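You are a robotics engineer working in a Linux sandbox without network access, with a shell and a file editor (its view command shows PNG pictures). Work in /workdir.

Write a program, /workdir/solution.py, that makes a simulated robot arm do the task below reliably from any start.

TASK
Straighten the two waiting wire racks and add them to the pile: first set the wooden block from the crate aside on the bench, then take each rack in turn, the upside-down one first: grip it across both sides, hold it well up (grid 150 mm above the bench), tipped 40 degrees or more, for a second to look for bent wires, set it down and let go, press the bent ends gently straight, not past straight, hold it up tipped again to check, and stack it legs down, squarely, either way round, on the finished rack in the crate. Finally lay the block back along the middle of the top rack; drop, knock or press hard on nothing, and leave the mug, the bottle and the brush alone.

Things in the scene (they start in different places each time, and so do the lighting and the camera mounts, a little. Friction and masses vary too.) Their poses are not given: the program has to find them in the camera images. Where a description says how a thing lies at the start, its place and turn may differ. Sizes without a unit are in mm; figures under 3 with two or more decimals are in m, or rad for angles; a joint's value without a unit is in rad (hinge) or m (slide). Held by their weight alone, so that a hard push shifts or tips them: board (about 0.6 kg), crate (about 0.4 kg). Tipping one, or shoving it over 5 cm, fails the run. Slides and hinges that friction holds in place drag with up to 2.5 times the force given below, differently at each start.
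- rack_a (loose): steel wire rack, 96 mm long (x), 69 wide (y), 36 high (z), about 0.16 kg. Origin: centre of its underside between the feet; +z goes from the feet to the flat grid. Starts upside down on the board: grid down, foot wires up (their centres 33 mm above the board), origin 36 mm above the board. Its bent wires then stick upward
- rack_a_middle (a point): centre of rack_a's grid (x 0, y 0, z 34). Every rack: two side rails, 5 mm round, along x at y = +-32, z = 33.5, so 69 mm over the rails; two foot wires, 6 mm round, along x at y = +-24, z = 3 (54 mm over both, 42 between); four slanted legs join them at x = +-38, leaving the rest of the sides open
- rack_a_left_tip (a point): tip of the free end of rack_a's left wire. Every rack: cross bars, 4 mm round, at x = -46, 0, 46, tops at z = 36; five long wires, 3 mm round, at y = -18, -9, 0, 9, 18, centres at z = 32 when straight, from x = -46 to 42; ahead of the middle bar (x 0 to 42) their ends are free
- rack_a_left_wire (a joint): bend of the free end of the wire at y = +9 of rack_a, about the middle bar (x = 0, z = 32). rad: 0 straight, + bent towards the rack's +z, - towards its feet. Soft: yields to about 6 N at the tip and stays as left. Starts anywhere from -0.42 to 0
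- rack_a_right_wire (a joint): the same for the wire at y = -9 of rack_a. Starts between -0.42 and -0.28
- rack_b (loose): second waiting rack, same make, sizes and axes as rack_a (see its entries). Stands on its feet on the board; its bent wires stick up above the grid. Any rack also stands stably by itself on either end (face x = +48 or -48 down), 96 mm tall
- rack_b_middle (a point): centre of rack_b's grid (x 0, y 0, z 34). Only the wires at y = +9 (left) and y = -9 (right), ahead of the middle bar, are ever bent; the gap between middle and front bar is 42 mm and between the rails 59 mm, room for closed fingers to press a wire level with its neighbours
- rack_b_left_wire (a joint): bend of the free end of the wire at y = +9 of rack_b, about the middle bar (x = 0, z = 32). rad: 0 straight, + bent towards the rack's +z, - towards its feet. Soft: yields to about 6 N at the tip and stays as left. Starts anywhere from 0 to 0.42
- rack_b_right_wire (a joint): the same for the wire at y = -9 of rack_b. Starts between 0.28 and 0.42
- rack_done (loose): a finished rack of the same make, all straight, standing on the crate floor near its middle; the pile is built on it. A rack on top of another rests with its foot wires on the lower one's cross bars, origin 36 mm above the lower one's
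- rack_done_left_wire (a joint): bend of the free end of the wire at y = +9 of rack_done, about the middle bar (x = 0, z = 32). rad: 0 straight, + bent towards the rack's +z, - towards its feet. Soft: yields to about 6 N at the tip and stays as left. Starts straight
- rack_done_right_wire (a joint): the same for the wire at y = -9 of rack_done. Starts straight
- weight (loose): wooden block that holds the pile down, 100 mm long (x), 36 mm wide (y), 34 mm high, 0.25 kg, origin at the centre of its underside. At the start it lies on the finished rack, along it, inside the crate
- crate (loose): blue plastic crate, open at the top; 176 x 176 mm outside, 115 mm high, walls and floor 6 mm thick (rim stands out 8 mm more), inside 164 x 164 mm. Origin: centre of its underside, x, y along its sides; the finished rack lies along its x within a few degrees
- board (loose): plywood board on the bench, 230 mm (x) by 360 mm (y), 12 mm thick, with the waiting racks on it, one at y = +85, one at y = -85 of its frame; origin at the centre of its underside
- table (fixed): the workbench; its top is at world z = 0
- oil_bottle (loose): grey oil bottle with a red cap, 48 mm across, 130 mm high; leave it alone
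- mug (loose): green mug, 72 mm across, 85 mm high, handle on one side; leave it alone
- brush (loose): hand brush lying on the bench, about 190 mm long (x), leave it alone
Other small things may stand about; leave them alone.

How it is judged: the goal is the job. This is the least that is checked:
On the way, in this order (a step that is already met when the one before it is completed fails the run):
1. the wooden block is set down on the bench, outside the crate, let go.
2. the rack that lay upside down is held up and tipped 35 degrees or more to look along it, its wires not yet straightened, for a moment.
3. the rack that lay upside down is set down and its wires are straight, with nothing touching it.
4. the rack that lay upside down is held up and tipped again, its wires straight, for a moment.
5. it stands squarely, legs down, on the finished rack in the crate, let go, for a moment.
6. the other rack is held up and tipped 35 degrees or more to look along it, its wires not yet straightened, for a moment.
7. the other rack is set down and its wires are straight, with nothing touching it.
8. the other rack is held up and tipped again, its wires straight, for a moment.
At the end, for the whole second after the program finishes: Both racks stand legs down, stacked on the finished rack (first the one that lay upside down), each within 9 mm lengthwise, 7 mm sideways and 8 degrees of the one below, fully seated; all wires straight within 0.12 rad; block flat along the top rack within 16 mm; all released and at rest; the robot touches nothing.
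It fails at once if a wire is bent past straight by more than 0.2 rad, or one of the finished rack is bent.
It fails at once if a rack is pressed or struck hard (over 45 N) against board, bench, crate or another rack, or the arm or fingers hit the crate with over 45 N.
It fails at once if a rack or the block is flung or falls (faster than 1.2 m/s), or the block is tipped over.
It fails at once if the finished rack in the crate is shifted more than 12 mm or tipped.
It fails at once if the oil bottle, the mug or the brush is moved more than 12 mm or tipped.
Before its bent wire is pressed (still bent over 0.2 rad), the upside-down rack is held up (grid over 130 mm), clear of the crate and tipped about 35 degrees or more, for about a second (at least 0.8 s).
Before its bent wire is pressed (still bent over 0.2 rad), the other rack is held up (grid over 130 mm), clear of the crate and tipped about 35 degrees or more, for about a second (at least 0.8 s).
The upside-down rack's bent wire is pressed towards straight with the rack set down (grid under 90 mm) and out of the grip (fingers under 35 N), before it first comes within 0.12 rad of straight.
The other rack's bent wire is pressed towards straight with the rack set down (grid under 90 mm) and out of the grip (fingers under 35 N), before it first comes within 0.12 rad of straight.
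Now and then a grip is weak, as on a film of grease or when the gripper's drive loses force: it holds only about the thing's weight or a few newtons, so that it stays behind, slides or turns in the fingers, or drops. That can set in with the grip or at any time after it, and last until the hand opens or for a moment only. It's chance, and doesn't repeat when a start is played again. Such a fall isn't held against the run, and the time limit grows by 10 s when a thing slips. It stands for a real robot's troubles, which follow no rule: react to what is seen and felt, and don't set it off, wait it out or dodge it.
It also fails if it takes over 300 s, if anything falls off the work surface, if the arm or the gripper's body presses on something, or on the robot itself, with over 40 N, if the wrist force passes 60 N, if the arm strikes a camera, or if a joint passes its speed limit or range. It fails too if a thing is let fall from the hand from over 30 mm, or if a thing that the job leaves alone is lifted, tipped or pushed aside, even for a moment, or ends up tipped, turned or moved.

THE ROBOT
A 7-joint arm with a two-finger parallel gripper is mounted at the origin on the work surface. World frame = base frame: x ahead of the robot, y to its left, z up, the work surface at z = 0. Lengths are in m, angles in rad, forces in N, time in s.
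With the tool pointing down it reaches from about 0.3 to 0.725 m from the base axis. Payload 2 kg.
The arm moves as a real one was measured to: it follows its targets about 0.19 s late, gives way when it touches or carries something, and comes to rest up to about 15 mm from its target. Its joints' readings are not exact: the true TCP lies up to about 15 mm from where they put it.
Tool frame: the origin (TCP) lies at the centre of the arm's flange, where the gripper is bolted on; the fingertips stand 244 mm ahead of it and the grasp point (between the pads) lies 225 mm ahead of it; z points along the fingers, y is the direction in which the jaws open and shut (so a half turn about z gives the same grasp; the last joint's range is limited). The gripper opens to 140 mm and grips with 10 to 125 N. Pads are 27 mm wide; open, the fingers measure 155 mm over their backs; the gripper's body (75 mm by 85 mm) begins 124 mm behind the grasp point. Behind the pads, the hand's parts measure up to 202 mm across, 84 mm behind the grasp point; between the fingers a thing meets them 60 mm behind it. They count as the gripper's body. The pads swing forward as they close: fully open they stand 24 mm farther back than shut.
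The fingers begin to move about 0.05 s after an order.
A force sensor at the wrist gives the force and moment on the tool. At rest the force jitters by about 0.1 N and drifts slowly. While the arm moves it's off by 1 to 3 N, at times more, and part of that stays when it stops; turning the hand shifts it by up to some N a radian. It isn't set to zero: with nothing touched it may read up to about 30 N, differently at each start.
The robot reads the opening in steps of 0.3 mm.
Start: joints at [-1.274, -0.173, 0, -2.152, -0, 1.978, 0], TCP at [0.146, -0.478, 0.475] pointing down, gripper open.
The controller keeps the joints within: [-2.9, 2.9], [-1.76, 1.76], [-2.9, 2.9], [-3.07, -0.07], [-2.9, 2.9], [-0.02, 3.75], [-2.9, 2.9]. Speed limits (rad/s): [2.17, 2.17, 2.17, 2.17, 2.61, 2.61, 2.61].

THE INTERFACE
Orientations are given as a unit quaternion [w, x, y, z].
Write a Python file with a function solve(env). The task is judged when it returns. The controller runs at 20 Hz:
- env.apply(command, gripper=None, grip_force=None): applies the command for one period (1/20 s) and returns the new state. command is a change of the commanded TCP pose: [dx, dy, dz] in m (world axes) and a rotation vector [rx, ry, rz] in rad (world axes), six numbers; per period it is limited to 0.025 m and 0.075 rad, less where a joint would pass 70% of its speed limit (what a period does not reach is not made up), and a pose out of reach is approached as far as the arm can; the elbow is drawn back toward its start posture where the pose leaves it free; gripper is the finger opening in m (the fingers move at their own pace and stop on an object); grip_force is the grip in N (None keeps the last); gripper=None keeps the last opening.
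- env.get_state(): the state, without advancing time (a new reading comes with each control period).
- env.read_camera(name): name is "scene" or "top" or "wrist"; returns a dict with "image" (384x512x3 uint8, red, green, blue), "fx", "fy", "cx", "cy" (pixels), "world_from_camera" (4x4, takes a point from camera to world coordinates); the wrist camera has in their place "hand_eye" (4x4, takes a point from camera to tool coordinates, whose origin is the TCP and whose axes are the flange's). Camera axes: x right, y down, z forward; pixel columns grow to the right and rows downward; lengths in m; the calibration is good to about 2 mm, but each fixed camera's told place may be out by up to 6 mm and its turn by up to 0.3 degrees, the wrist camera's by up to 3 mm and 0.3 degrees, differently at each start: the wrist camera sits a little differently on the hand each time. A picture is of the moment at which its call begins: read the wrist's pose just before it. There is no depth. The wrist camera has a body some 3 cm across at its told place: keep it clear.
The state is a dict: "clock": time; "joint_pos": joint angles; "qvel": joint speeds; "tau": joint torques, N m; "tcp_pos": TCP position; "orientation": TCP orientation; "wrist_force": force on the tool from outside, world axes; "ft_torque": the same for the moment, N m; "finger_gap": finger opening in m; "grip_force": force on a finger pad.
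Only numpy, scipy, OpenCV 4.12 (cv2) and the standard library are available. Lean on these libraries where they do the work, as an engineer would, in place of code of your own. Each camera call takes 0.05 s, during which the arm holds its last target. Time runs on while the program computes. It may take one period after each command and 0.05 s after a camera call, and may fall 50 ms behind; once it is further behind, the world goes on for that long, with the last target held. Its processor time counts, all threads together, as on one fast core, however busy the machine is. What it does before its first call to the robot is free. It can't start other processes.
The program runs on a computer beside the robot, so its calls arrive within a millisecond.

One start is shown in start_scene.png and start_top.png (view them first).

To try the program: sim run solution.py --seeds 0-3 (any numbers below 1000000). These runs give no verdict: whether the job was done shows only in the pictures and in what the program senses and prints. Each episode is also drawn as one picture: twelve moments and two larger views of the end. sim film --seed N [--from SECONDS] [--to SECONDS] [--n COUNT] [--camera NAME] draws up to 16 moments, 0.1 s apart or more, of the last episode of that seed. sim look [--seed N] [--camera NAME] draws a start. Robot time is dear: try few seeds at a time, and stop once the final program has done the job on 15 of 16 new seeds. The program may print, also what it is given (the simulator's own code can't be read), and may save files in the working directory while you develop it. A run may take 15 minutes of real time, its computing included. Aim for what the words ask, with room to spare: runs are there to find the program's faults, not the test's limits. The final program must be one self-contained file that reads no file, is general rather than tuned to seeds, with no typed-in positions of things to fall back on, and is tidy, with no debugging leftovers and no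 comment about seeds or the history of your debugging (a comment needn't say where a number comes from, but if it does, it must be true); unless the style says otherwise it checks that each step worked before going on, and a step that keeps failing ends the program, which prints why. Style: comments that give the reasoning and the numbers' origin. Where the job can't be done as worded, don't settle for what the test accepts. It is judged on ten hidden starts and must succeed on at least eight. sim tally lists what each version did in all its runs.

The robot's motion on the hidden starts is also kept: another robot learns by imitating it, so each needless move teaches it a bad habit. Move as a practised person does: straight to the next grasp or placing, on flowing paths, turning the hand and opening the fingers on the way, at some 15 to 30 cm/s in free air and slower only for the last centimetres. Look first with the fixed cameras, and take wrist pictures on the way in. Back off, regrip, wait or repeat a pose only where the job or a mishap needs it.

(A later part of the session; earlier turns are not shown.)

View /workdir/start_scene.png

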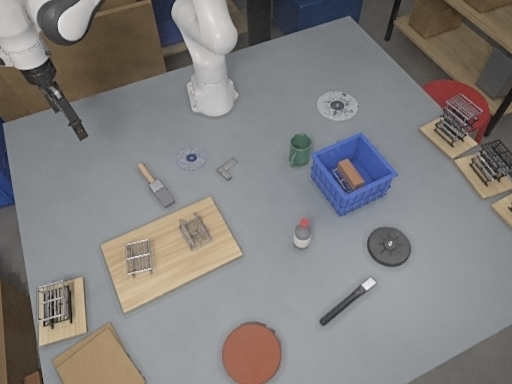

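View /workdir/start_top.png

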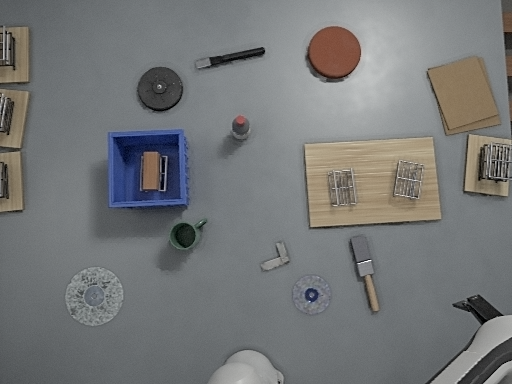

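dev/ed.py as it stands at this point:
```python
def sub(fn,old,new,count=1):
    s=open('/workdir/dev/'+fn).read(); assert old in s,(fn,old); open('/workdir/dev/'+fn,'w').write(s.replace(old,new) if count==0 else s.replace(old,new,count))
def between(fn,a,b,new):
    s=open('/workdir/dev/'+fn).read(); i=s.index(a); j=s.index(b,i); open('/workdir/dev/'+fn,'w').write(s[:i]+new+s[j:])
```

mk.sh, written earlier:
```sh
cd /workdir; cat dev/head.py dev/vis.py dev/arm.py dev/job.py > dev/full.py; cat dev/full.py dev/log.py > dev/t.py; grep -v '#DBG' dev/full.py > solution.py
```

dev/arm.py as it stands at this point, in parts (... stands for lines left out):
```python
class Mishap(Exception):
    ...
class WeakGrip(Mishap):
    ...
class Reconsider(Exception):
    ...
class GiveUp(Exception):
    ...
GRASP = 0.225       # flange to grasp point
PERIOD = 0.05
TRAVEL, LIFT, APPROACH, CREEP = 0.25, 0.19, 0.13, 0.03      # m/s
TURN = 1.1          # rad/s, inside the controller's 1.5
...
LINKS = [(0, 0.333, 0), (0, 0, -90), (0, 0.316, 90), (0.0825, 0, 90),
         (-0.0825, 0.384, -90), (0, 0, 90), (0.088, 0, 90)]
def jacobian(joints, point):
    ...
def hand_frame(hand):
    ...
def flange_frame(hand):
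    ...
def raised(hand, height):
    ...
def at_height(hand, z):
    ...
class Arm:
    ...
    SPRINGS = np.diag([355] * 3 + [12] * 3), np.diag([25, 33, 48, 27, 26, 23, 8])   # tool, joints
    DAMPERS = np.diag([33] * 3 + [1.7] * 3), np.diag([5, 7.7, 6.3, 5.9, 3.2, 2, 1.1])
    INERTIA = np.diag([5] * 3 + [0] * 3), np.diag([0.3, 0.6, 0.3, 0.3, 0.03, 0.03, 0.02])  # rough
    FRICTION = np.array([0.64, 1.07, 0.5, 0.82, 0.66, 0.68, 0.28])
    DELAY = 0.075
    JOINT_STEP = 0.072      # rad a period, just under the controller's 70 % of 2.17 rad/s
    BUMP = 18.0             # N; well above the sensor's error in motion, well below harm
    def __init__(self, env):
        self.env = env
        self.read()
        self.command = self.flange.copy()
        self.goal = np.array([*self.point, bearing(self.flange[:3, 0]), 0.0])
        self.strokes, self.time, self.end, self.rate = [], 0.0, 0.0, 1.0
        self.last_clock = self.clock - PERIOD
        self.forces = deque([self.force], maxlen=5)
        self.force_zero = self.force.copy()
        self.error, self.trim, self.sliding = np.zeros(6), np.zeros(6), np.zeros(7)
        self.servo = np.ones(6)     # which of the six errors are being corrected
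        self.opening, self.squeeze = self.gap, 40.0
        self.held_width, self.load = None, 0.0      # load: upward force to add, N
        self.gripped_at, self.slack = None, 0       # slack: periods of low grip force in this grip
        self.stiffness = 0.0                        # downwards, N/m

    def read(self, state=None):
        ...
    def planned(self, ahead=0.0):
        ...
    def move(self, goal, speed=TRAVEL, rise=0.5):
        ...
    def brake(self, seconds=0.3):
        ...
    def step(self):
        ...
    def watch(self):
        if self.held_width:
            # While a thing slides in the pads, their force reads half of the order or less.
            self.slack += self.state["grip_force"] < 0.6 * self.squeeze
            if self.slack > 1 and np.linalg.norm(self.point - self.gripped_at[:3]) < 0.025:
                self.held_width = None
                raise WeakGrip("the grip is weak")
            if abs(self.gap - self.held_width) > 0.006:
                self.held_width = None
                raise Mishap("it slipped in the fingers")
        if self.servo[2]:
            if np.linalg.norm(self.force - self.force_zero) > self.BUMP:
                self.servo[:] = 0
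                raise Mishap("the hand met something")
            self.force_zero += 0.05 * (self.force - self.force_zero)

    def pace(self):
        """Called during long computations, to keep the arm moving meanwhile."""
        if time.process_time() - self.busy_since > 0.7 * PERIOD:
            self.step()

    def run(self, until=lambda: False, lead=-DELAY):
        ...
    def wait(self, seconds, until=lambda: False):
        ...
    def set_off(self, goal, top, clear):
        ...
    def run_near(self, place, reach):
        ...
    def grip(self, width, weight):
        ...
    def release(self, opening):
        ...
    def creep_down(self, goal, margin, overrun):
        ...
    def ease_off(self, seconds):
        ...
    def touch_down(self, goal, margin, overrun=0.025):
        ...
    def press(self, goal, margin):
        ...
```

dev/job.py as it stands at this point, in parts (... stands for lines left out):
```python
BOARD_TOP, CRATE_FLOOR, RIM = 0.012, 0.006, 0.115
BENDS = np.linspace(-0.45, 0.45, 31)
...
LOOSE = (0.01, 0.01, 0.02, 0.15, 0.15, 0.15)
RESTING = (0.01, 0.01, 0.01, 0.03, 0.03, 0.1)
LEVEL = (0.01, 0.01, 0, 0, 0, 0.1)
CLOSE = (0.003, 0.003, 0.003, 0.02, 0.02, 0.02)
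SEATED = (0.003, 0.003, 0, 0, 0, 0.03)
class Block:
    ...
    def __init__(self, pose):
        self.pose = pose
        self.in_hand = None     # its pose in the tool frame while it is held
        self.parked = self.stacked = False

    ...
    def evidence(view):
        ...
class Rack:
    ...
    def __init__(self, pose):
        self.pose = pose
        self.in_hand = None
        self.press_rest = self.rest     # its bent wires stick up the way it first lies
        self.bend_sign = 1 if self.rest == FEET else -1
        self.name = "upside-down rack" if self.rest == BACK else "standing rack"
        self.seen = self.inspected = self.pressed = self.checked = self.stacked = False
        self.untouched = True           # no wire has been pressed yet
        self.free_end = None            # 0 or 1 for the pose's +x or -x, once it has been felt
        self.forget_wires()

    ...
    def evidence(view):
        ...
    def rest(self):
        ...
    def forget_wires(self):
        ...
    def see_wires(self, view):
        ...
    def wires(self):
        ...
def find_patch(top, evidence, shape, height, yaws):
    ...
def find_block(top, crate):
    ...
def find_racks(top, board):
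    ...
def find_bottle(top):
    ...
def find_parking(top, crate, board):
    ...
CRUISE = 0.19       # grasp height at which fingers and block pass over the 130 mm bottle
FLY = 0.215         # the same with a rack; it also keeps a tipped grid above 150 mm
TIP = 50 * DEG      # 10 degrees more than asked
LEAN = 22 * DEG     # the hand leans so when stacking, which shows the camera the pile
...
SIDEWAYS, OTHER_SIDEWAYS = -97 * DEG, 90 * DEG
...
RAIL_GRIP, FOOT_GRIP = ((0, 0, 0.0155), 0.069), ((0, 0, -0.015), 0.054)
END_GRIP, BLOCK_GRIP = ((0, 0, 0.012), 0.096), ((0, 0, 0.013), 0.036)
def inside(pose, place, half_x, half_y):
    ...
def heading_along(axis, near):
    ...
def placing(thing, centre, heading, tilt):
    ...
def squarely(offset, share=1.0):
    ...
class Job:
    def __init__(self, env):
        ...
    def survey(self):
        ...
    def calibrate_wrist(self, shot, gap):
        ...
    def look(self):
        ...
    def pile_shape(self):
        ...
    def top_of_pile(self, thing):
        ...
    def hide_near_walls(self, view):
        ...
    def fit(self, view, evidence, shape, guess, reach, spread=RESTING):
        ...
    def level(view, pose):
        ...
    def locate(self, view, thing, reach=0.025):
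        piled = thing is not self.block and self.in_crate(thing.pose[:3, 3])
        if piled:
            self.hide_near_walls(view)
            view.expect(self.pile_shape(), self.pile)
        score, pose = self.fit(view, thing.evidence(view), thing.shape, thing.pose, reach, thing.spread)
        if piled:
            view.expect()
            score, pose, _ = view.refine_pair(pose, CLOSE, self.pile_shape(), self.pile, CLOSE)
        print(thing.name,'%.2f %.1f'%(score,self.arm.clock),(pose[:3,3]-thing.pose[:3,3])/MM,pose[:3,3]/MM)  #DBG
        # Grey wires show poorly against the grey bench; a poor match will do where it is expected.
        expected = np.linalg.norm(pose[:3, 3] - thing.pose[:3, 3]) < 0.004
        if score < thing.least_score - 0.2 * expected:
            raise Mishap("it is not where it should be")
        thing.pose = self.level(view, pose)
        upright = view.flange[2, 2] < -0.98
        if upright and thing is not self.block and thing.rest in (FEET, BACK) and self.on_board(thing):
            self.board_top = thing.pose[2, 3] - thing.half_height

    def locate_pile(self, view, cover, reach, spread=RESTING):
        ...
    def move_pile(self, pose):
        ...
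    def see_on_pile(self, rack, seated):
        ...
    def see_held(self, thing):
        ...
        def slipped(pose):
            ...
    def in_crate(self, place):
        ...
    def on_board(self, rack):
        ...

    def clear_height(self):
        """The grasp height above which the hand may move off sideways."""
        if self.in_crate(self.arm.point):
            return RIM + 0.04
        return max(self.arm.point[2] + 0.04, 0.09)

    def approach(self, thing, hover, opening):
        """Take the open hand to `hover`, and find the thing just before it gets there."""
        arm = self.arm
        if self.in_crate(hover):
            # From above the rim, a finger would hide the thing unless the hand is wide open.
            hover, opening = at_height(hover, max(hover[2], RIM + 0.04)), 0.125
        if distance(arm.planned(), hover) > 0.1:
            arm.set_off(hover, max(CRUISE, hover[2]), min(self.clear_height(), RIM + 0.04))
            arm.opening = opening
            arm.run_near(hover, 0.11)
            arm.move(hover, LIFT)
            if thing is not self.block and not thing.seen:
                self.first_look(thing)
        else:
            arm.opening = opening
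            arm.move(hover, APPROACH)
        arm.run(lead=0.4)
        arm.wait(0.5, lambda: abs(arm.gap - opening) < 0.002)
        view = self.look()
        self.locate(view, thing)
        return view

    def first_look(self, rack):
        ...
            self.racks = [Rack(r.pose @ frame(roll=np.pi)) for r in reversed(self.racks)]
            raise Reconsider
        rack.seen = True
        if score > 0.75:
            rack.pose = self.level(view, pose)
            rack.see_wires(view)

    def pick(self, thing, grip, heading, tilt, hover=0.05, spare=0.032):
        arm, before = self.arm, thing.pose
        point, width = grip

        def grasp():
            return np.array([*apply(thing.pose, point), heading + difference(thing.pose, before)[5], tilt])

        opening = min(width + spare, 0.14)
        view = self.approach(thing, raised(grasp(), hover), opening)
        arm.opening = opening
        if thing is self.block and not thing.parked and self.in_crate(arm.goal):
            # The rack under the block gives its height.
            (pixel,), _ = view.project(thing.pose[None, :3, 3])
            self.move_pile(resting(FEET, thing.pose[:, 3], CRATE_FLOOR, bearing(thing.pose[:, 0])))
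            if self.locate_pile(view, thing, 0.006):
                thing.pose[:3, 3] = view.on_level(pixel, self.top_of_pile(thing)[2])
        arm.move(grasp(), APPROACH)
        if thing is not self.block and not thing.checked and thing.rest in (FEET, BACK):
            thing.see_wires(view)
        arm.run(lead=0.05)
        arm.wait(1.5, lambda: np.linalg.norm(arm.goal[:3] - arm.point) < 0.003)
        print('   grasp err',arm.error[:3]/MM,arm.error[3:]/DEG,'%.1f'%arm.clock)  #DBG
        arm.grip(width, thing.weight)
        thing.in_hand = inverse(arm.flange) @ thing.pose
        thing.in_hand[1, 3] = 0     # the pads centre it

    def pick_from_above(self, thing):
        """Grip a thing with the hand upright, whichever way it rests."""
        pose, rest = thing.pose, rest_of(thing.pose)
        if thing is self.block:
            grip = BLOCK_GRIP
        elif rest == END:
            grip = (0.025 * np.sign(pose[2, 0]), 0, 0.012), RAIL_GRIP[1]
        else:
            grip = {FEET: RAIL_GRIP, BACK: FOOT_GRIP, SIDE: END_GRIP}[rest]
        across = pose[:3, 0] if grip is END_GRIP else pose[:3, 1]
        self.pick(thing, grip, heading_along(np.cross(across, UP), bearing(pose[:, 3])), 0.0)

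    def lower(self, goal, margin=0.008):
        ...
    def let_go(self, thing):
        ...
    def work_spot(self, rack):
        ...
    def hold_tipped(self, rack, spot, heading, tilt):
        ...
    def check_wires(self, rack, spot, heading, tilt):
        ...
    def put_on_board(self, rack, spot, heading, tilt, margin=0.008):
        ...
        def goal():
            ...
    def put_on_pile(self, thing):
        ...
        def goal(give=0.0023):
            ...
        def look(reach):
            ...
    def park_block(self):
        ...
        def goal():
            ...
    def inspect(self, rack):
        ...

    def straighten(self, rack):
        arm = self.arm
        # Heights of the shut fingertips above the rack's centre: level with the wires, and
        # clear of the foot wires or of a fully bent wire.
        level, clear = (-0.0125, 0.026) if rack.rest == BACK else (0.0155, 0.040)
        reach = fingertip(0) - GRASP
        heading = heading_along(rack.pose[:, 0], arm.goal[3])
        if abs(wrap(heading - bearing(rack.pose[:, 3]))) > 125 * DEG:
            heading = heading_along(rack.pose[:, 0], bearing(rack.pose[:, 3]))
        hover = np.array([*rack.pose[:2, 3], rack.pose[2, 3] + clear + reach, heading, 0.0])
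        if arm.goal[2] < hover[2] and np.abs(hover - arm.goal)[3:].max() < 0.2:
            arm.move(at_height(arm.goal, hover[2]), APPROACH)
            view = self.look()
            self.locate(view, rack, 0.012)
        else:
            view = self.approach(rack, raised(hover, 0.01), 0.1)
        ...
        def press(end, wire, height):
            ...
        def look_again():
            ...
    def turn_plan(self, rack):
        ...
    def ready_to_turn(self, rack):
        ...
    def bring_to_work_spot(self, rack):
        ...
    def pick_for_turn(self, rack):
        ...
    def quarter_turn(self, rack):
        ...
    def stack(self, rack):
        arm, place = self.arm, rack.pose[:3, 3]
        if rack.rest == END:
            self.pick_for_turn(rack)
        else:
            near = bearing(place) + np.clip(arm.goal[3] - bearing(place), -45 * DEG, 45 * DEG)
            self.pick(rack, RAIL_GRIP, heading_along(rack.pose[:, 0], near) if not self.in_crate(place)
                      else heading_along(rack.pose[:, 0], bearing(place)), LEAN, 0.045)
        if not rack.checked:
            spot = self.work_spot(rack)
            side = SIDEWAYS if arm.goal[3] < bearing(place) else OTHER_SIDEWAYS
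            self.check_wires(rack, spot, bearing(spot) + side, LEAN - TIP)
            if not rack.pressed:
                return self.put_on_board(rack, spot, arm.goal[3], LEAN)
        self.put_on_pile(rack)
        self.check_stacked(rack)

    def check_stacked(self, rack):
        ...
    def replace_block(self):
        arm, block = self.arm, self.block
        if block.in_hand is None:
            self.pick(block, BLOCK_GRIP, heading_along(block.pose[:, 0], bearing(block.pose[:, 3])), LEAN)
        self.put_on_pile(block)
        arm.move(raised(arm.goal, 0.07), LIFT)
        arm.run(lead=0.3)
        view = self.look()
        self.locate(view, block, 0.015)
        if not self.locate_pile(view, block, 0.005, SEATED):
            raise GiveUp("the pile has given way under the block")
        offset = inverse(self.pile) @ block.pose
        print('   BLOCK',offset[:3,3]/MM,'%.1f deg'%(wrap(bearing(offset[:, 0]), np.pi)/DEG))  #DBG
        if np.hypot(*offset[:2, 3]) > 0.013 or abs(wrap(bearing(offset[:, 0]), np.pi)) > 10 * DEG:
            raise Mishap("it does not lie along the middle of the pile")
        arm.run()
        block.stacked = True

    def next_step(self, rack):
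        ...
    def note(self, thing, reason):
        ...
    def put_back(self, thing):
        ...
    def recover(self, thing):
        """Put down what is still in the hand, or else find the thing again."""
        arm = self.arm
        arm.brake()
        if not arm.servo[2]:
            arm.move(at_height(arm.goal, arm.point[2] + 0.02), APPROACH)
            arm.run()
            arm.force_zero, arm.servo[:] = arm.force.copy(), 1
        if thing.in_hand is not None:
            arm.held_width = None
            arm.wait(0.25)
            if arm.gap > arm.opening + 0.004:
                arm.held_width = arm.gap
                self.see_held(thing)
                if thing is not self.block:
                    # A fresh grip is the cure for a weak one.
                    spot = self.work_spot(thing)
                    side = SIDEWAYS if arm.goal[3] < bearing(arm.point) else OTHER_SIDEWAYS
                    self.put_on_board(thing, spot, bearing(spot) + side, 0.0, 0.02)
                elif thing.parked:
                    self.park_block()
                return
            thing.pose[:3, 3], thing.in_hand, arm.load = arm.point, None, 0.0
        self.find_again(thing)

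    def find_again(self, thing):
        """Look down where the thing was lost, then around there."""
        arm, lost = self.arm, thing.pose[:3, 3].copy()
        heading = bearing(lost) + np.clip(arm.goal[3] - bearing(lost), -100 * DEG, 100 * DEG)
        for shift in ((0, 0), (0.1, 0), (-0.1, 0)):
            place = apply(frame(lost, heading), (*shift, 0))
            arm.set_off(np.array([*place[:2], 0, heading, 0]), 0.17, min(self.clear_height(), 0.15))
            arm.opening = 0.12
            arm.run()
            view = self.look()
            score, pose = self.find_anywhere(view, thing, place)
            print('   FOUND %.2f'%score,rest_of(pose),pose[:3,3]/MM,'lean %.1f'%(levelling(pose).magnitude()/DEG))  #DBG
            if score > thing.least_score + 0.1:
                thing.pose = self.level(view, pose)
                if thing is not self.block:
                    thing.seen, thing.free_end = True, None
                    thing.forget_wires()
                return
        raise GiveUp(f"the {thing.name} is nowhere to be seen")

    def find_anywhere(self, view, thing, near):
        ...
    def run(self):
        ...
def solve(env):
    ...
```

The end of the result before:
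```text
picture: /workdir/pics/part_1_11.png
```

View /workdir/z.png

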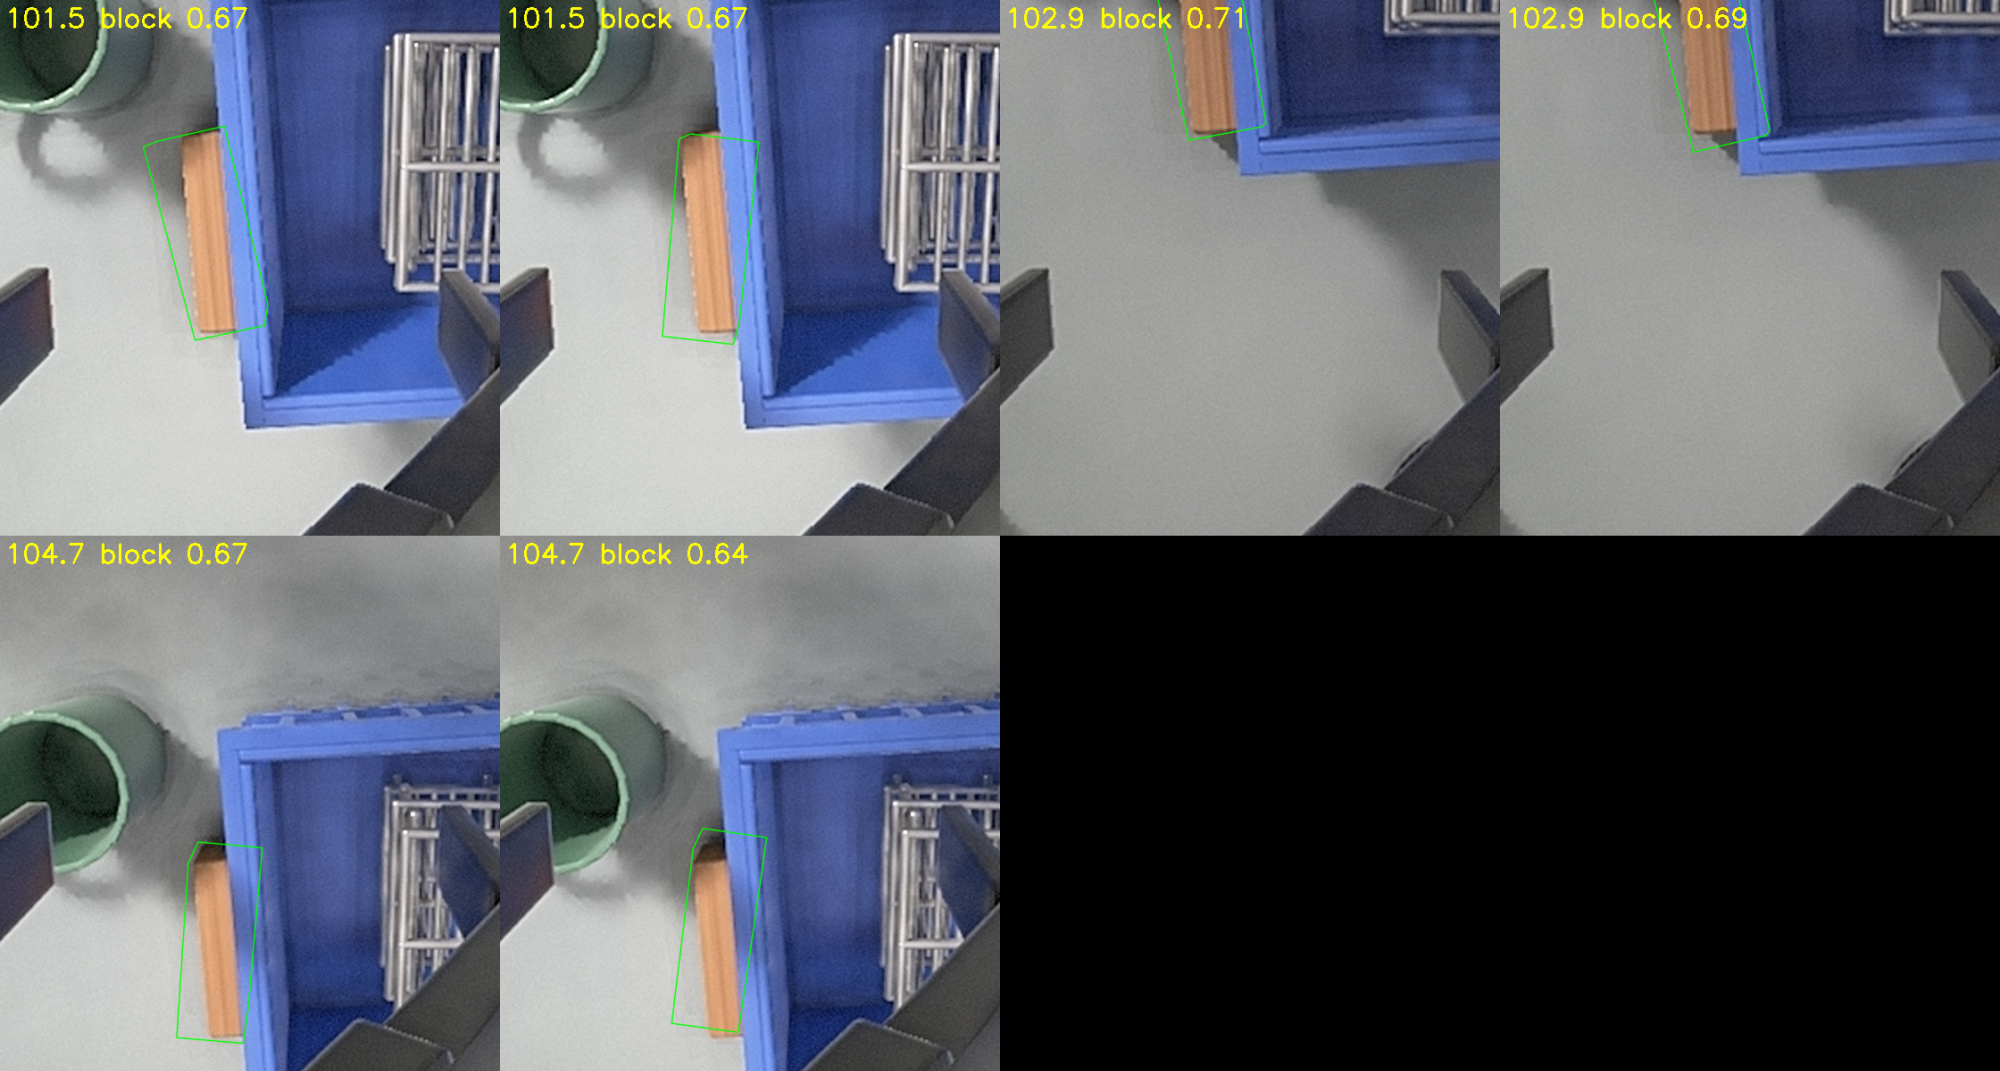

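```bash
cd /workdir && cat > dev/e6.py <<'E'
from ed import *
between('arm.py','''        if self.held_width:
            # While''','''        if self.servo[2]:
            if np.linalg''','''        if self.held_width:
            self.watch_grip()
''')
sub('arm.py','''    def pace(self):''','''    def watch_grip(self):
        if self.gripped_at is not None and np.linalg.norm(self.point - self.gripped_at[:3]) > 0.025:
            self.gripped_at = None
        if abs(self.gap - self.held_width) > 0.006:
            self.held_width = None
            raise Mishap("it slipped from the fingers")
        # While a thing slides in the pads, their force reads half of the order or less.
        if self.state["grip_force"] < 0.6 * self.squeeze:
            self.slack += 1
            if self.slack == 2 and self.gripped_at is not None:
                self.held_width = None
                raise WeakGrip("the grip is too weak to lift it")
            # If it is being lowered already, going on is the quickest way to safety.
            if self.slack == 6 and self.goal[2] > self.point[2] - 0.01 and self.servo[2]:
                raise Mishap("the grip has gone weak")

    def pace(self):''')
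sub('arm.py','''        self.gripped_at, self.slack = None, 0       # slack: periods of low grip force in this grip
''','''        self.gripped_at = None                      # the hand at the grip, until it has left there
        self.slack = 0                              # periods of low force in this grip
''')
sub('job.py','''            arm.wait(0.25)
            if arm.gap > arm.opening + 0.004:
''','''            arm.wait(0.4, lambda: arm.gap < arm.opening + 0.004)
            if arm.gap > arm.opening + 0.004:
''')
sub('job.py','''        self.pick(thing, grip, heading_along(np.cross(across, UP), bearing(pose[:, 3])), 0.0)
''','''        self.pick(thing, grip, self.easy_heading(np.cross(across, UP), pose[:, 3]), 0.0)
''')
sub('job.py','''    def approach(self''','''    def easy_heading(self, axis, place):
        """The heading along an axis that needs least turning, within 125 degrees of outwards."""
        outwards = bearing(place)
        return heading_along(axis, outwards + np.clip(self.arm.goal[3] - outwards, -35 * DEG, 35 * DEG))

    def approach(self''')
sub('job.py','''        heading = heading_along(rack.pose[:, 0], arm.goal[3])
        if abs(wrap(heading - bearing(rack.pose[:, 3]))) > 125 * DEG:
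            heading = heading_along(rack.pose[:, 0], bearing(rack.pose[:, 3]))
''','''        heading = self.easy_heading(rack.pose[:, 0], rack.pose[:, 3])
''')
sub('job.py','''            near = bearing(place) + np.clip(arm.goal[3] - bearing(place), -45 * DEG, 45 * DEG)
            self.pick(rack, RAIL_GRIP, heading_along(rack.pose[:, 0], near) if not self.in_crate(place)
                      else heading_along(rack.pose[:, 0], bearing(place)), LEAN, 0.045)
''','''            self.pick(rack, RAIL_GRIP, self.easy_heading(rack.pose[:, 0], place), LEAN, 0.045)
''')
sub('job.py','heading_along(block.pose[:, 0], bearing(block.pose[:, 3])), LEAN)','self.easy_heading(block.pose[:, 0], block.pose[:, 3]), LEAN)')
sub('job.py','''    def pick(self, thing, grip''','''    def meets_crate(self, hand, opening):
        """Whether the open hand, coming straight down to there, would meet a wall."""
        points = apply(inverse(self.crate) @ flange_frame(hand), hand_shape(opening).points)
        out = np.abs(points[points[:, 2] < RIM, :2]).max(1)
        return bool(np.any(out > 0.086 if self.in_crate(hand) else out < 0.092))

    def pick(self, thing, grip''')
sub('job.py','''        view = self.approach(thing, raised(grasp(), hover), opening)
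''','''        if thing.fallen and self.meets_crate(grasp(), opening):
            opening = width + 0.016
            if self.meets_crate(grasp(), opening):
                raise GiveUp(f"the {thing.name} has fallen too near a wall of the crate to be gripped")
        view = self.approach(thing, raised(grasp(), hover), opening)
''')
sub('job.py','''        thing.in_hand[1, 3] = 0     # the pads centre it
''','''        thing.in_hand[1, 3] = 0     # the pads centre it
        thing.fallen = False
''')
sub('job.py','self.parked = self.stacked = False','self.parked = self.stacked = self.fallen = False')
sub('job.py','''self.checked = self.stacked = False
''','''self.checked = False
        self.stacked = self.fallen = False
''')
sub('job.py','''                thing.pose = self.level(view, pose)
                if thing is not''','''                thing.pose, thing.fallen = self.level(view, pose), True
                if thing is not''')
sub('job.py','''        raise GiveUp(f"the {thing.name} is nowhere to be seen")''','''        raise GiveUp(f"the {thing.name} cannot be found lying free")''')
E
cd dev && python3 e6.py && cd .. && sh dev/mk.sh
echo '[[["park_block:b",2.2,0.2],["quarter_turn:u",1.3,0.2],["stack:s",2.0,0.2]],[["inspect:u",1.0,0.2],["stack:u",1.2,0.2],["stack:s",4.6,0.2]]]' > dev/plans.json
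sim run dev/ti.py --seeds 12 > r4.txt; sim run dev/ti.py --seeds 13 >> r4.txt; grep -v -e "grasp err" -e "glance" -e PAIR -e " pile " r4.txt | grep -v "held 0\.[789].*moved [0-3]\."| cut -c1-220
```

```text
seed 12: ran (102.05 s)
  peaks (forces smoothed over 0.04 s; joint_speed as a share of its limit): {'wrist_N': 25.32, 'joint_speed': 0.55}
  printed:
    tag 5750
    survey [0.5435 0.3607] [array([ 0.5024, -0.3191]), array([ 0.506 , -0.1494])] [array([ 0.7877, -0.2412,  0.125 ]), array([0.677 , 0.0431, 0.125 ])] [0.5248 0.074  0.    ] [ 0.3926 -1.154   0.8696]
    STEP park_block:b 0.6
       fit 0.98 lean 0.0 block 0.98 4.2 [12.0389 -8.4688  0.    ] [558.1829 352.3501  59.    ]
    INJECT ['park_block:b', 2.2, 0.2] 8.0 [0.5242 0.0842 0.1824]
    8.1 s, block: it slipped from the fingers
    STEP recover:b 8.1
       fit 0.99 lean 0.0    FOUND 0.99 feet [537.6391 144.9547  18.    ] lean 0.0
    STEP park_block:b 9.4
       fit 0.99 lean 0.0 block 0.99 10.5 [-0.8534  2.9219  0.    ] [536.7857 147.8766  18.    ]
       touch 1 0.9 [-1.0446  0.2954] 14.8
    STEP inspect:u 14.9
       fit 0.94 lean 0.8 upside-down rack 0.94 17.6 [-1.4498 -0.692  -3.8163] [ 507.2276 -335.6909   30.6922]
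       hold: tip 51 grid z 199
       touch 1 3.8 [-0.954   1.4733] 25.4
    STEP straighten:u 25.6
       fit 0.93 lean 0.5 upside-down rack 0.93 25.7 [-0.666  -0.227  -1.7234] [ 495.6449 -330.7059   32.697 ]
       wires 0 [-0.    0.45] [ 0.      1.8994  0.0378 -5.1797]
       press: stop -1.0 gave 17.4 limit 18.6 force 19.0 lat [1.945  2.0619] 28.8
    STEP quarter_turn:u 29.5
       fit 0.95 lean 1.8 upside-down rack 0.95 30.6 [-5.8069  0.5997 -6.493 ] [ 489.7223 -330.1649   26.1854]
    INJECT ['quarter_turn:u', 1.3, 0.2] 33.2 [ 0.4919 -0.3273  0.2081]
    33.3 s, upside-down rack: it slipped from the fingers
    STEP recover:u 33.3
       fit 0.53 lean 1.7    fit 0.85 lean 1.3    fit 0.41 lean 1.3    fit 0.50 lean 10.5    FOUND 0.85 back [ 426.2546 -366.0965   32.8828] lean 1.3
    STEP bring_to_work_spot:u 35.5
       fit 0.89 lean 0.7 upside-down rack 0.89 36.6 [ 2.8178  2.3663 -2.1376] [ 426.2013 -364.764    32.5142]
       touch 1 1.1 [-1.002 -0.176] 40.0
    STEP quarter_turn:u 40.2
       fit 0.95 lean 1.9 upside-down rack 0.95 41.4 [-6.3452  0.3991 -7.0594] [ 460.3458 -339.4549   26.6659]
       hold: tip 52 grid z 187
       wires 1 [ 0.03 -0.  ] [0.     0.     0.0413 0.    ]
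       held 0.64 46.9 [  9.223   -2.7465 246.3712] moved 6.2 turned [1.6701 4.7419 4.1818] gap 51.8 f 41
       touch 1 1.8 [-1.0553  1.7043] 48.4
    STEP stack:u 48.5
       fit 0.81 lean 1.5 upside-down rack 0.81 50.5 [-12.5154   2.3025  -9.2875] [ 455.2644 -339.3366   55.2069]
       held 0.83 55.5 [  0.219    0.1681 243.7141] moved 4.3 turned [0.1159 2.0394 0.447 ] gap 66.4 f 43
       touch 1 1.7 [-1.2556  0.1552] 57.9
    STEP inspect:s 58.5
       fit 0.96 lean 0.7 standing rack 0.96 61.5 [-1.9855 -1.88    0.2322] [ 511.5169 -162.6782   32.9258]
       hold: tip 50 grid z 219
       touch 1 1.2 [-0.8812  0.2211] 68.2
    STEP straighten:s 68.3
       fit 0.95 lean 0.6 standing rack 0.95 68.5 [ 0.2115  0.2712 -1.2696] [ 531.281  -177.6493   32.8877]
       wires 0 [0.24 0.3 ] [ 2.2014  6.016   0.     -4.7241]
       press: stop -1.0 gave 11.5 limit 16.7 force 16.7 lat [-1.1614 -1.4542] 71.3
       fit 0.97 lean 1.0 standing rack 0.97 72.0 [ 0.4624 -0.99   -0.1484] [ 531.6164 -178.531    32.728 ]
       press: stop -0.7 gave 10.0 limit 24.0 force 24.3 lat [-0.2432 -2.0426] 75.0
    STEP stack:s 75.8
       fit 0.97 lean 0.6 standing rack 0.97 76.4 [-1.5588 -2.2626 -0.6352] [ 529.9578 -180.1506   31.7547]
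    INJECT ['stack:s', 2.0, 0.2] 79.7 [ 0.5336 -0.1778  0.2128]
    79.8 s, standing rack: it slipped from the fingers
    STEP recover:s 79.8
       fit 0.98 lean 1.3    fit 0.67 lean 5.1    fit 0.45 lean 2.3    fit 0.50 lean 7.6    FOUND 0.98 feet [ 485.2978 -262.2569   32.4492] lean 1.3
    STEP stack:s 82.3
       fit 0.97 lean 0.7 standing rack 0.97 83.5 [-4.1202 -2.3816  0.5938] [ 481.3027 -261.5352   31.1625]
       hold: tip 51 grid z 216
       wires 0 [0.03 0.  ] [0.0758 0.     0.     0.    ]
       touch 1 1.7 [-2.0989 -1.4548] 92.5
    STEP replace_block:b 93.2
       fit 0.98 lean 0.0 block 0.98 95.2 [1.6513 2.7806 0.    ] [527.5392  76.4304  17.9159]
       touch 1 -4.0 [-1.5248 -0.8772] 99.7
       fit 0.98 lean 0.0 block 0.98 100.5 [ 1.0287 -1.8175  0.    ] [548.3577 353.1029 131.1061]
       BLOCK [-1.5048 -1.2293 31.0263] 0.0 deg
    Done.
seed 12 drawn, picture: /workdir/pics/film_19_12.png
1 run
seed 13: ran (115.45 s)
  peaks (forces smoothed over 0.04 s; joint_speed as a share of its limit): {'wrist_N': 23.94, 'joint_speed': 0.56}
  printed:
    tag 3539
    survey [0.5588 0.3579] [array([ 0.5494, -0.1556]), array([ 0.515 , -0.3292])] [array([ 0.6932, -0.0348,  0.125 ])] [0.5446 0.0767 0.    ] [-0.7537  0.9244  0.114 ]
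    STEP park_block:b 0.5
       fit 0.97 lean 0.0 block 0.97 4.2 [ 9.3582 -9.4699  0.    ] [565.4861 351.0467  59.    ]
       touch 1 7.0 [-1.3066  0.0347] 9.3
    STEP inspect:u 9.5
       fit 0.96 lean 1.4 upside-down rack 0.96 11.6 [-1.9584 -0.3443 -4.6266] [ 550.593  -167.6283   30.0829]
    INJECT ['inspect:u', 1.0, 0.2] 13.8 [ 0.5522 -0.1648  0.1741]
    13.9 s, upside-down rack: it slipped from the fingers
    STEP recover:u 13.9
       fit 0.73 lean 16.8    fit 0.94 lean 0.3    fit 0.58 lean 7.7    fit 0.57 lean 3.8    FOUND 0.94 back [ 518.2227 -179.8518   31.0255] lean 0.3
    STEP inspect:u 16.2
       fit 0.96 lean 0.7 upside-down rack 0.96 17.1 [-0.5738  1.9769 -0.3371] [ 518.081  -178.4537   30.6397]
    18.6 s, upside-down rack: the grip is too weak to lift it
       touch 1 1.9 [-0.205  -0.4118] 19.4
    STEP inspect:u 19.6
       fit 0.96 lean 0.8 upside-down rack 0.96 20.2 [-0.4173  0.0641  0.5592] [ 517.9337 -177.2872   31.1344]
       hold: tip 50 grid z 197
       touch 1 2.7 [-1.8081  1.0763] 27.1
    STEP straighten:u 27.2
       fit 0.94 lean 2.0 upside-down rack 0.94 27.4 [-0.5661 -0.3848 -1.7783] [ 532.0124 -174.0997   32.0747]
       wires 1 [0.27 0.33] [ 0.125  -2.7902  2.6838  0.6196]
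       press: stop -0.5 gave 15.7 limit 19.0 force 19.4 lat [1.3095 1.8089] 30.4
       fit 0.94 lean 2.1 upside-down rack 0.94 31.2 [ 0.5548  0.2484 -0.3297] [ 532.108  -173.6521   31.7671]
       press: stop -0.6 gave 8.4 limit 19.3 force 19.6 lat [0.3485 1.0116] 33.8
    STEP quarter_turn:u 34.5
       fit 0.94 lean 2.1 upside-down rack 0.94 35.6 [-5.5574 -2.757  -4.1815] [ 526.3308 -176.1419   28.1912]
       hold: tip 53 grid z 187
       wires 1 [-0.03 -0.  ] [0.    0.    0.063 0.   ]
       held 0.82 40.7 [  6.4892   0.2961 245.692 ] moved 4.2 turned [ 0.4765 -1.8114 -0.287 ] gap 51.8 f 41
       touch 1 1.1 [-2.1353  1.3581] 42.0
    STEP stack:u 42.1
       fit 0.65 lean 0.9 upside-down rack 0.65 44.2 [-12.591   -2.6192  -7.5931] [ 521.5322 -177.4787   55.9518]
    INJECT ['stack:u', 1.2, 0.2] 46.8 [ 0.5183 -0.1066  0.2053]
    46.9 s, upside-down rack: it slipped from the fingers
    STEP recover:u 46.9
       fit 0.66 lean 3.8    fit 0.89 lean 2.7    fit 0.50 lean 0.5    fit 0.69 lean 4.2    FOUND 0.89 back [383.3157 -16.6333  20.767 ] lean 2.7
    STEP bring_to_work_spot:u 49.8
       fit 0.83 lean 2.3 upside-down rack 0.83 51.0 [ 3.8308 -3.402  -6.5975] [381.7602 -15.8828  20.2098]
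       touch 1 0.5 [-1.4761 -0.2247] 55.9
    STEP quarter_turn:u 56.0
       fit 0.94 lean 2.1 upside-down rack 0.94 57.1 [-3.6988  3.4    -4.4567] [ 540.9408 -139.8944   28.4646]
       touch 1 2.3 [0.1222 0.7912] 62.5
    STEP stack:u 62.6
       fit 0.68 lean 1.3 upside-down rack 0.68 64.7 [-12.7065  -4.2742  -8.7331] [ 531.8211 -148.4195   56.0087]
       touch 1 -2.6 [-2.7536 -1.131 ] 72.2
    STEP inspect:s 72.8
       fit 0.96 lean 2.1 standing rack 0.96 76.5 [-2.4734 -3.9677  4.5301] [ 512.1324 -342.3647   30.3919]
       hold: tip 50 grid z 220
       touch 1 4.0 [-0.6233  0.3649] 83.5
    STEP straighten:s 83.6
       fit 0.94 lean 1.2 standing rack 0.94 83.8 [ 0.5039  0.3553 -1.0521] [ 498.9447 -330.4971   32.7442]
       wires 0 [0.12 0.3 ] [ 1.0605  5.4633  0.     -3.5493]
       press: stop -0.8 gave 13.2 limit 17.5 force 17.8 lat [-1.9583 -1.7058] 86.8
       fit 0.97 lean 1.9 standing rack 0.97 87.5 [ 0.2566 -1.2348 -0.2607] [ 499.0713 -331.4895   32.4804]
       press: stop -0.6 gave 6.6 limit 22.7 force 23.0 lat [ 0.0325 -1.138 ] 90.5
    STEP stack:s 91.2
       fit 0.96 lean 1.4 standing rack 0.96 92.0 [-1.3742 -2.1057 -1.1486] [ 497.0033 -332.5991   31.2646]
       hold: tip 51 grid z 216
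       wires 0 [0.   0.03] [0.     0.0338 0.     0.    ]
    INJECT ['stack:s', 4.6, 0.2] 97.8 [0.5303 0.0631 0.2152]
    98.0 s, standing rack: it slipped from the fingers
    STEP recover:s 98.0
       fit 0.84 lean 2.2    fit 0.67 lean 0.7    fit 0.46 lean 2.3    fit 0.50 lean 3.4    FOUND 0.84 feet [527.4613 181.4629  19.4485] lean 2.2
    STEP stack:s 100.0
       fit 0.83 lean 0.5 standing rack 0.83 101.0 [ 1.2062 -0.569   1.4548] [524.3898 184.7794  22.5133]
       touch 1 0.8 [-2.9363 -2.1149] 106.2
    STEP replace_block:b 107.0
       fit 0.98 lean 0.0 block 0.98 108.8 [-3.9784 -3.4441 -0.    ] [541.9689  73.256   23.9612]
       touch 1 2.0 [-2.9311 -0.9353] 113.0
       fit 0.95 lean 0.0 block 0.95 113.9 [5.1727 0.1933 0.    ] [563.8103 355.3001 137.1992]
       BLOCK [ 2.0785 -0.4028 37.009 ] 0.0 deg
    Done.
seed 13 drawn, picture: /workdir/pics/film_20_13.png
1 run
```

```bash
cd /workdir && grep " pile " r4.txt | cut -c1-140; cat dev/tr.py; python3 dev/tr.py s10a 0 42; cp y.png y1.png; python3 dev/tr.py s10a 42 83; python3 -c "
import cv2,numpy as np
cv2.imwrite('y.png',np.vstack([cv2.imread('y1.png'),cv2.imread('y.png')]))"
```

View /workdir/y.png

```text
       fit 0.93 lean 2.3 pile 4.2 [-5.9981 -1.4137  2.0979] [552.1848 350.9363  26.0979] -13.6
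       fit 0.97 lean 1.6 pile 55.5 [ 0.8477 -4.3724 -1.763 ] [553.1562 352.8317  25.8192] -13.3
       fit 0.95 lean 0.8 pile 56.2 [ 2.1532 -0.9479 -1.6716] [551.6695 355.6841  25.5113] -12.9
       PAIR 0.93 seated 0 held 1 [ 0.5162 -0.0202 55.9931] -0.6 deg pile moved [-0.5996 -0.6142  0.2449] 57.0
       PAIR 0.92 seated 1 held 1 [ 0.602  -2.1963 35.9882] -0.1 deg pile moved [0.7858 0.6276 1.1275] 58.1
       PAIR 0.92 seated 1 held 0 [-1.5794 -2.3599 36.    ] -0.1 deg pile moved [ 0.9163 -0.2012  0.5123] 58.5
       fit 0.96 lean 1.0 pile 90.3 [ 4.1803 -2.8676  0.2317] [550.2699 352.3023  63.194 ] -13.1
       fit 0.93 lean 0.7 pile 90.8 [ 2.0776  1.2259 -0.838 ] [549.6418 353.8495  62.289 ] -12.9
       PAIR 0.94 seated 0 held 1 [-0.051  -3.6145 56.103 ] 0.2 deg pile moved [-0.6897  0.1793 -0.0605] 91.5
       PAIR 0.92 seated 1 held 1 [ 1.6251  0.0758 35.9903] 0.0 deg pile moved [-0.4385 -0.0001  0.9775] 92.8
       PAIR 0.92 seated 1 held 0 [ 1.4519  0.0854 36.    ] -0.3 deg pile moved [-0.5469 -0.1667  0.8607] 93.2
       fit 0.96 lean 0.0 pile 100.6 [ 3.1161 -1.4834 -0.    ] [550.1038 353.9552 100.0798] -13.2
       fit 0.83 lean 2.3 pile 4.2 [-1.7561  0.2939  5.4773] [563.73   351.3406  29.4773] 11.7
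       fit 0.95 lean 1.1 pile 69.6 [ 1.6349 -5.2113 -2.4687] [564.2715 352.4441  28.4165] 11.7
       fit 0.97 lean 0.4 pile 70.3 [-0.3794  1.8768  0.3078] [560.6653 356.1354  29.283 ] 12.1
       PAIR 0.94 seated 0 held 1 [ 2.612  -1.1115 52.9774] -0.6 deg pile moved [-2.2277  0.6076  1.3796] 71.1
       PAIR 0.93 seated 1 held 1 [-3.0038 -1.6226 36.0209] 0.1 deg pile moved [ 3.696   1.9159 -2.3146] 72.5
       PAIR 0.94 seated 1 held 0 [-3.6545 -1.4951 36.    ] -0.2 deg pile moved [ 0.4062 -0.1741  0.0655] 72.8
       fit 0.97 lean 0.3 pile 103.9 [ 1.788  -3.1373  2.071 ] [557.5782 351.5363  66.1742] 12.1
       fit 0.93 lean 0.3 pile 104.5 [ 1.8554  2.3052 -1.7698] [558.7615 353.4802  64.0537] 11.9
       PAIR 0.91 seated 0 held 1 [-1.1737  1.7412 57.5265] -0.8 deg pile moved [-1.8718  0.6544 -0.4864] 105.3
       PAIR 0.91 seated 1 held 1 [ 2.1414  0.396  35.9931] 0.0 deg pile moved [-0.3205  0.184   0.0467] 106.5
       PAIR 0.93 seated 1 held 0 [ 1.9824  0.6823 36.    ] 0.0 deg pile moved [-0.548  -0.1529  0.5449] 107.0
       fit 0.93 lean 0.0 pile 114.0 [ 4.3101 -0.0728  0.    ] [561.6936 355.2596 100.1902] 12.1
import sys,pickle,numpy as np
from plot import plot
from scipy.spatial.transform import Rotation as Rot
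S,P,_=pickle.load(open('data/run_%s.pkl'%sys.argv[1],'rb'))
t0,t1=(float(sys.argv[2]),float(sys.argv[3])) if len(sys.argv)>2 else (0,999)
S=[s for s in S if t0<=s[3]['clock']<=t1]
t=np.array([s[3]['clock'] for s in S]);g=lambda k:np.array([s[3][k] for s in S])
p=g('tcp_pos')+Rot.from_quat(g('orientation'),scalar_first=True).apply([0,0,.225])
v=np.diff(p,axis=0)/np.diff(t)[:,None]
F=g('wrist_force');F=F-np.median(F,0)
pl=[('v',t[1:],np.c_[v,np.linalg.norm(v,axis=1)]),('z',t,p[:,2]*1e3),('F',t,F),('gap mm, grip N',t,np.c_[g('finger_gap')*1e3,g('grip_force')]),('q',t,g('joint_pos')),('qv',t,g('qvel'))]
if len(S[0])>4: pl.insert(2,('err',t,np.clip([s[4][:3]*1e3 for s in S],-12,12)))
plot(pl,'y.png',W=2000,H=270)
```

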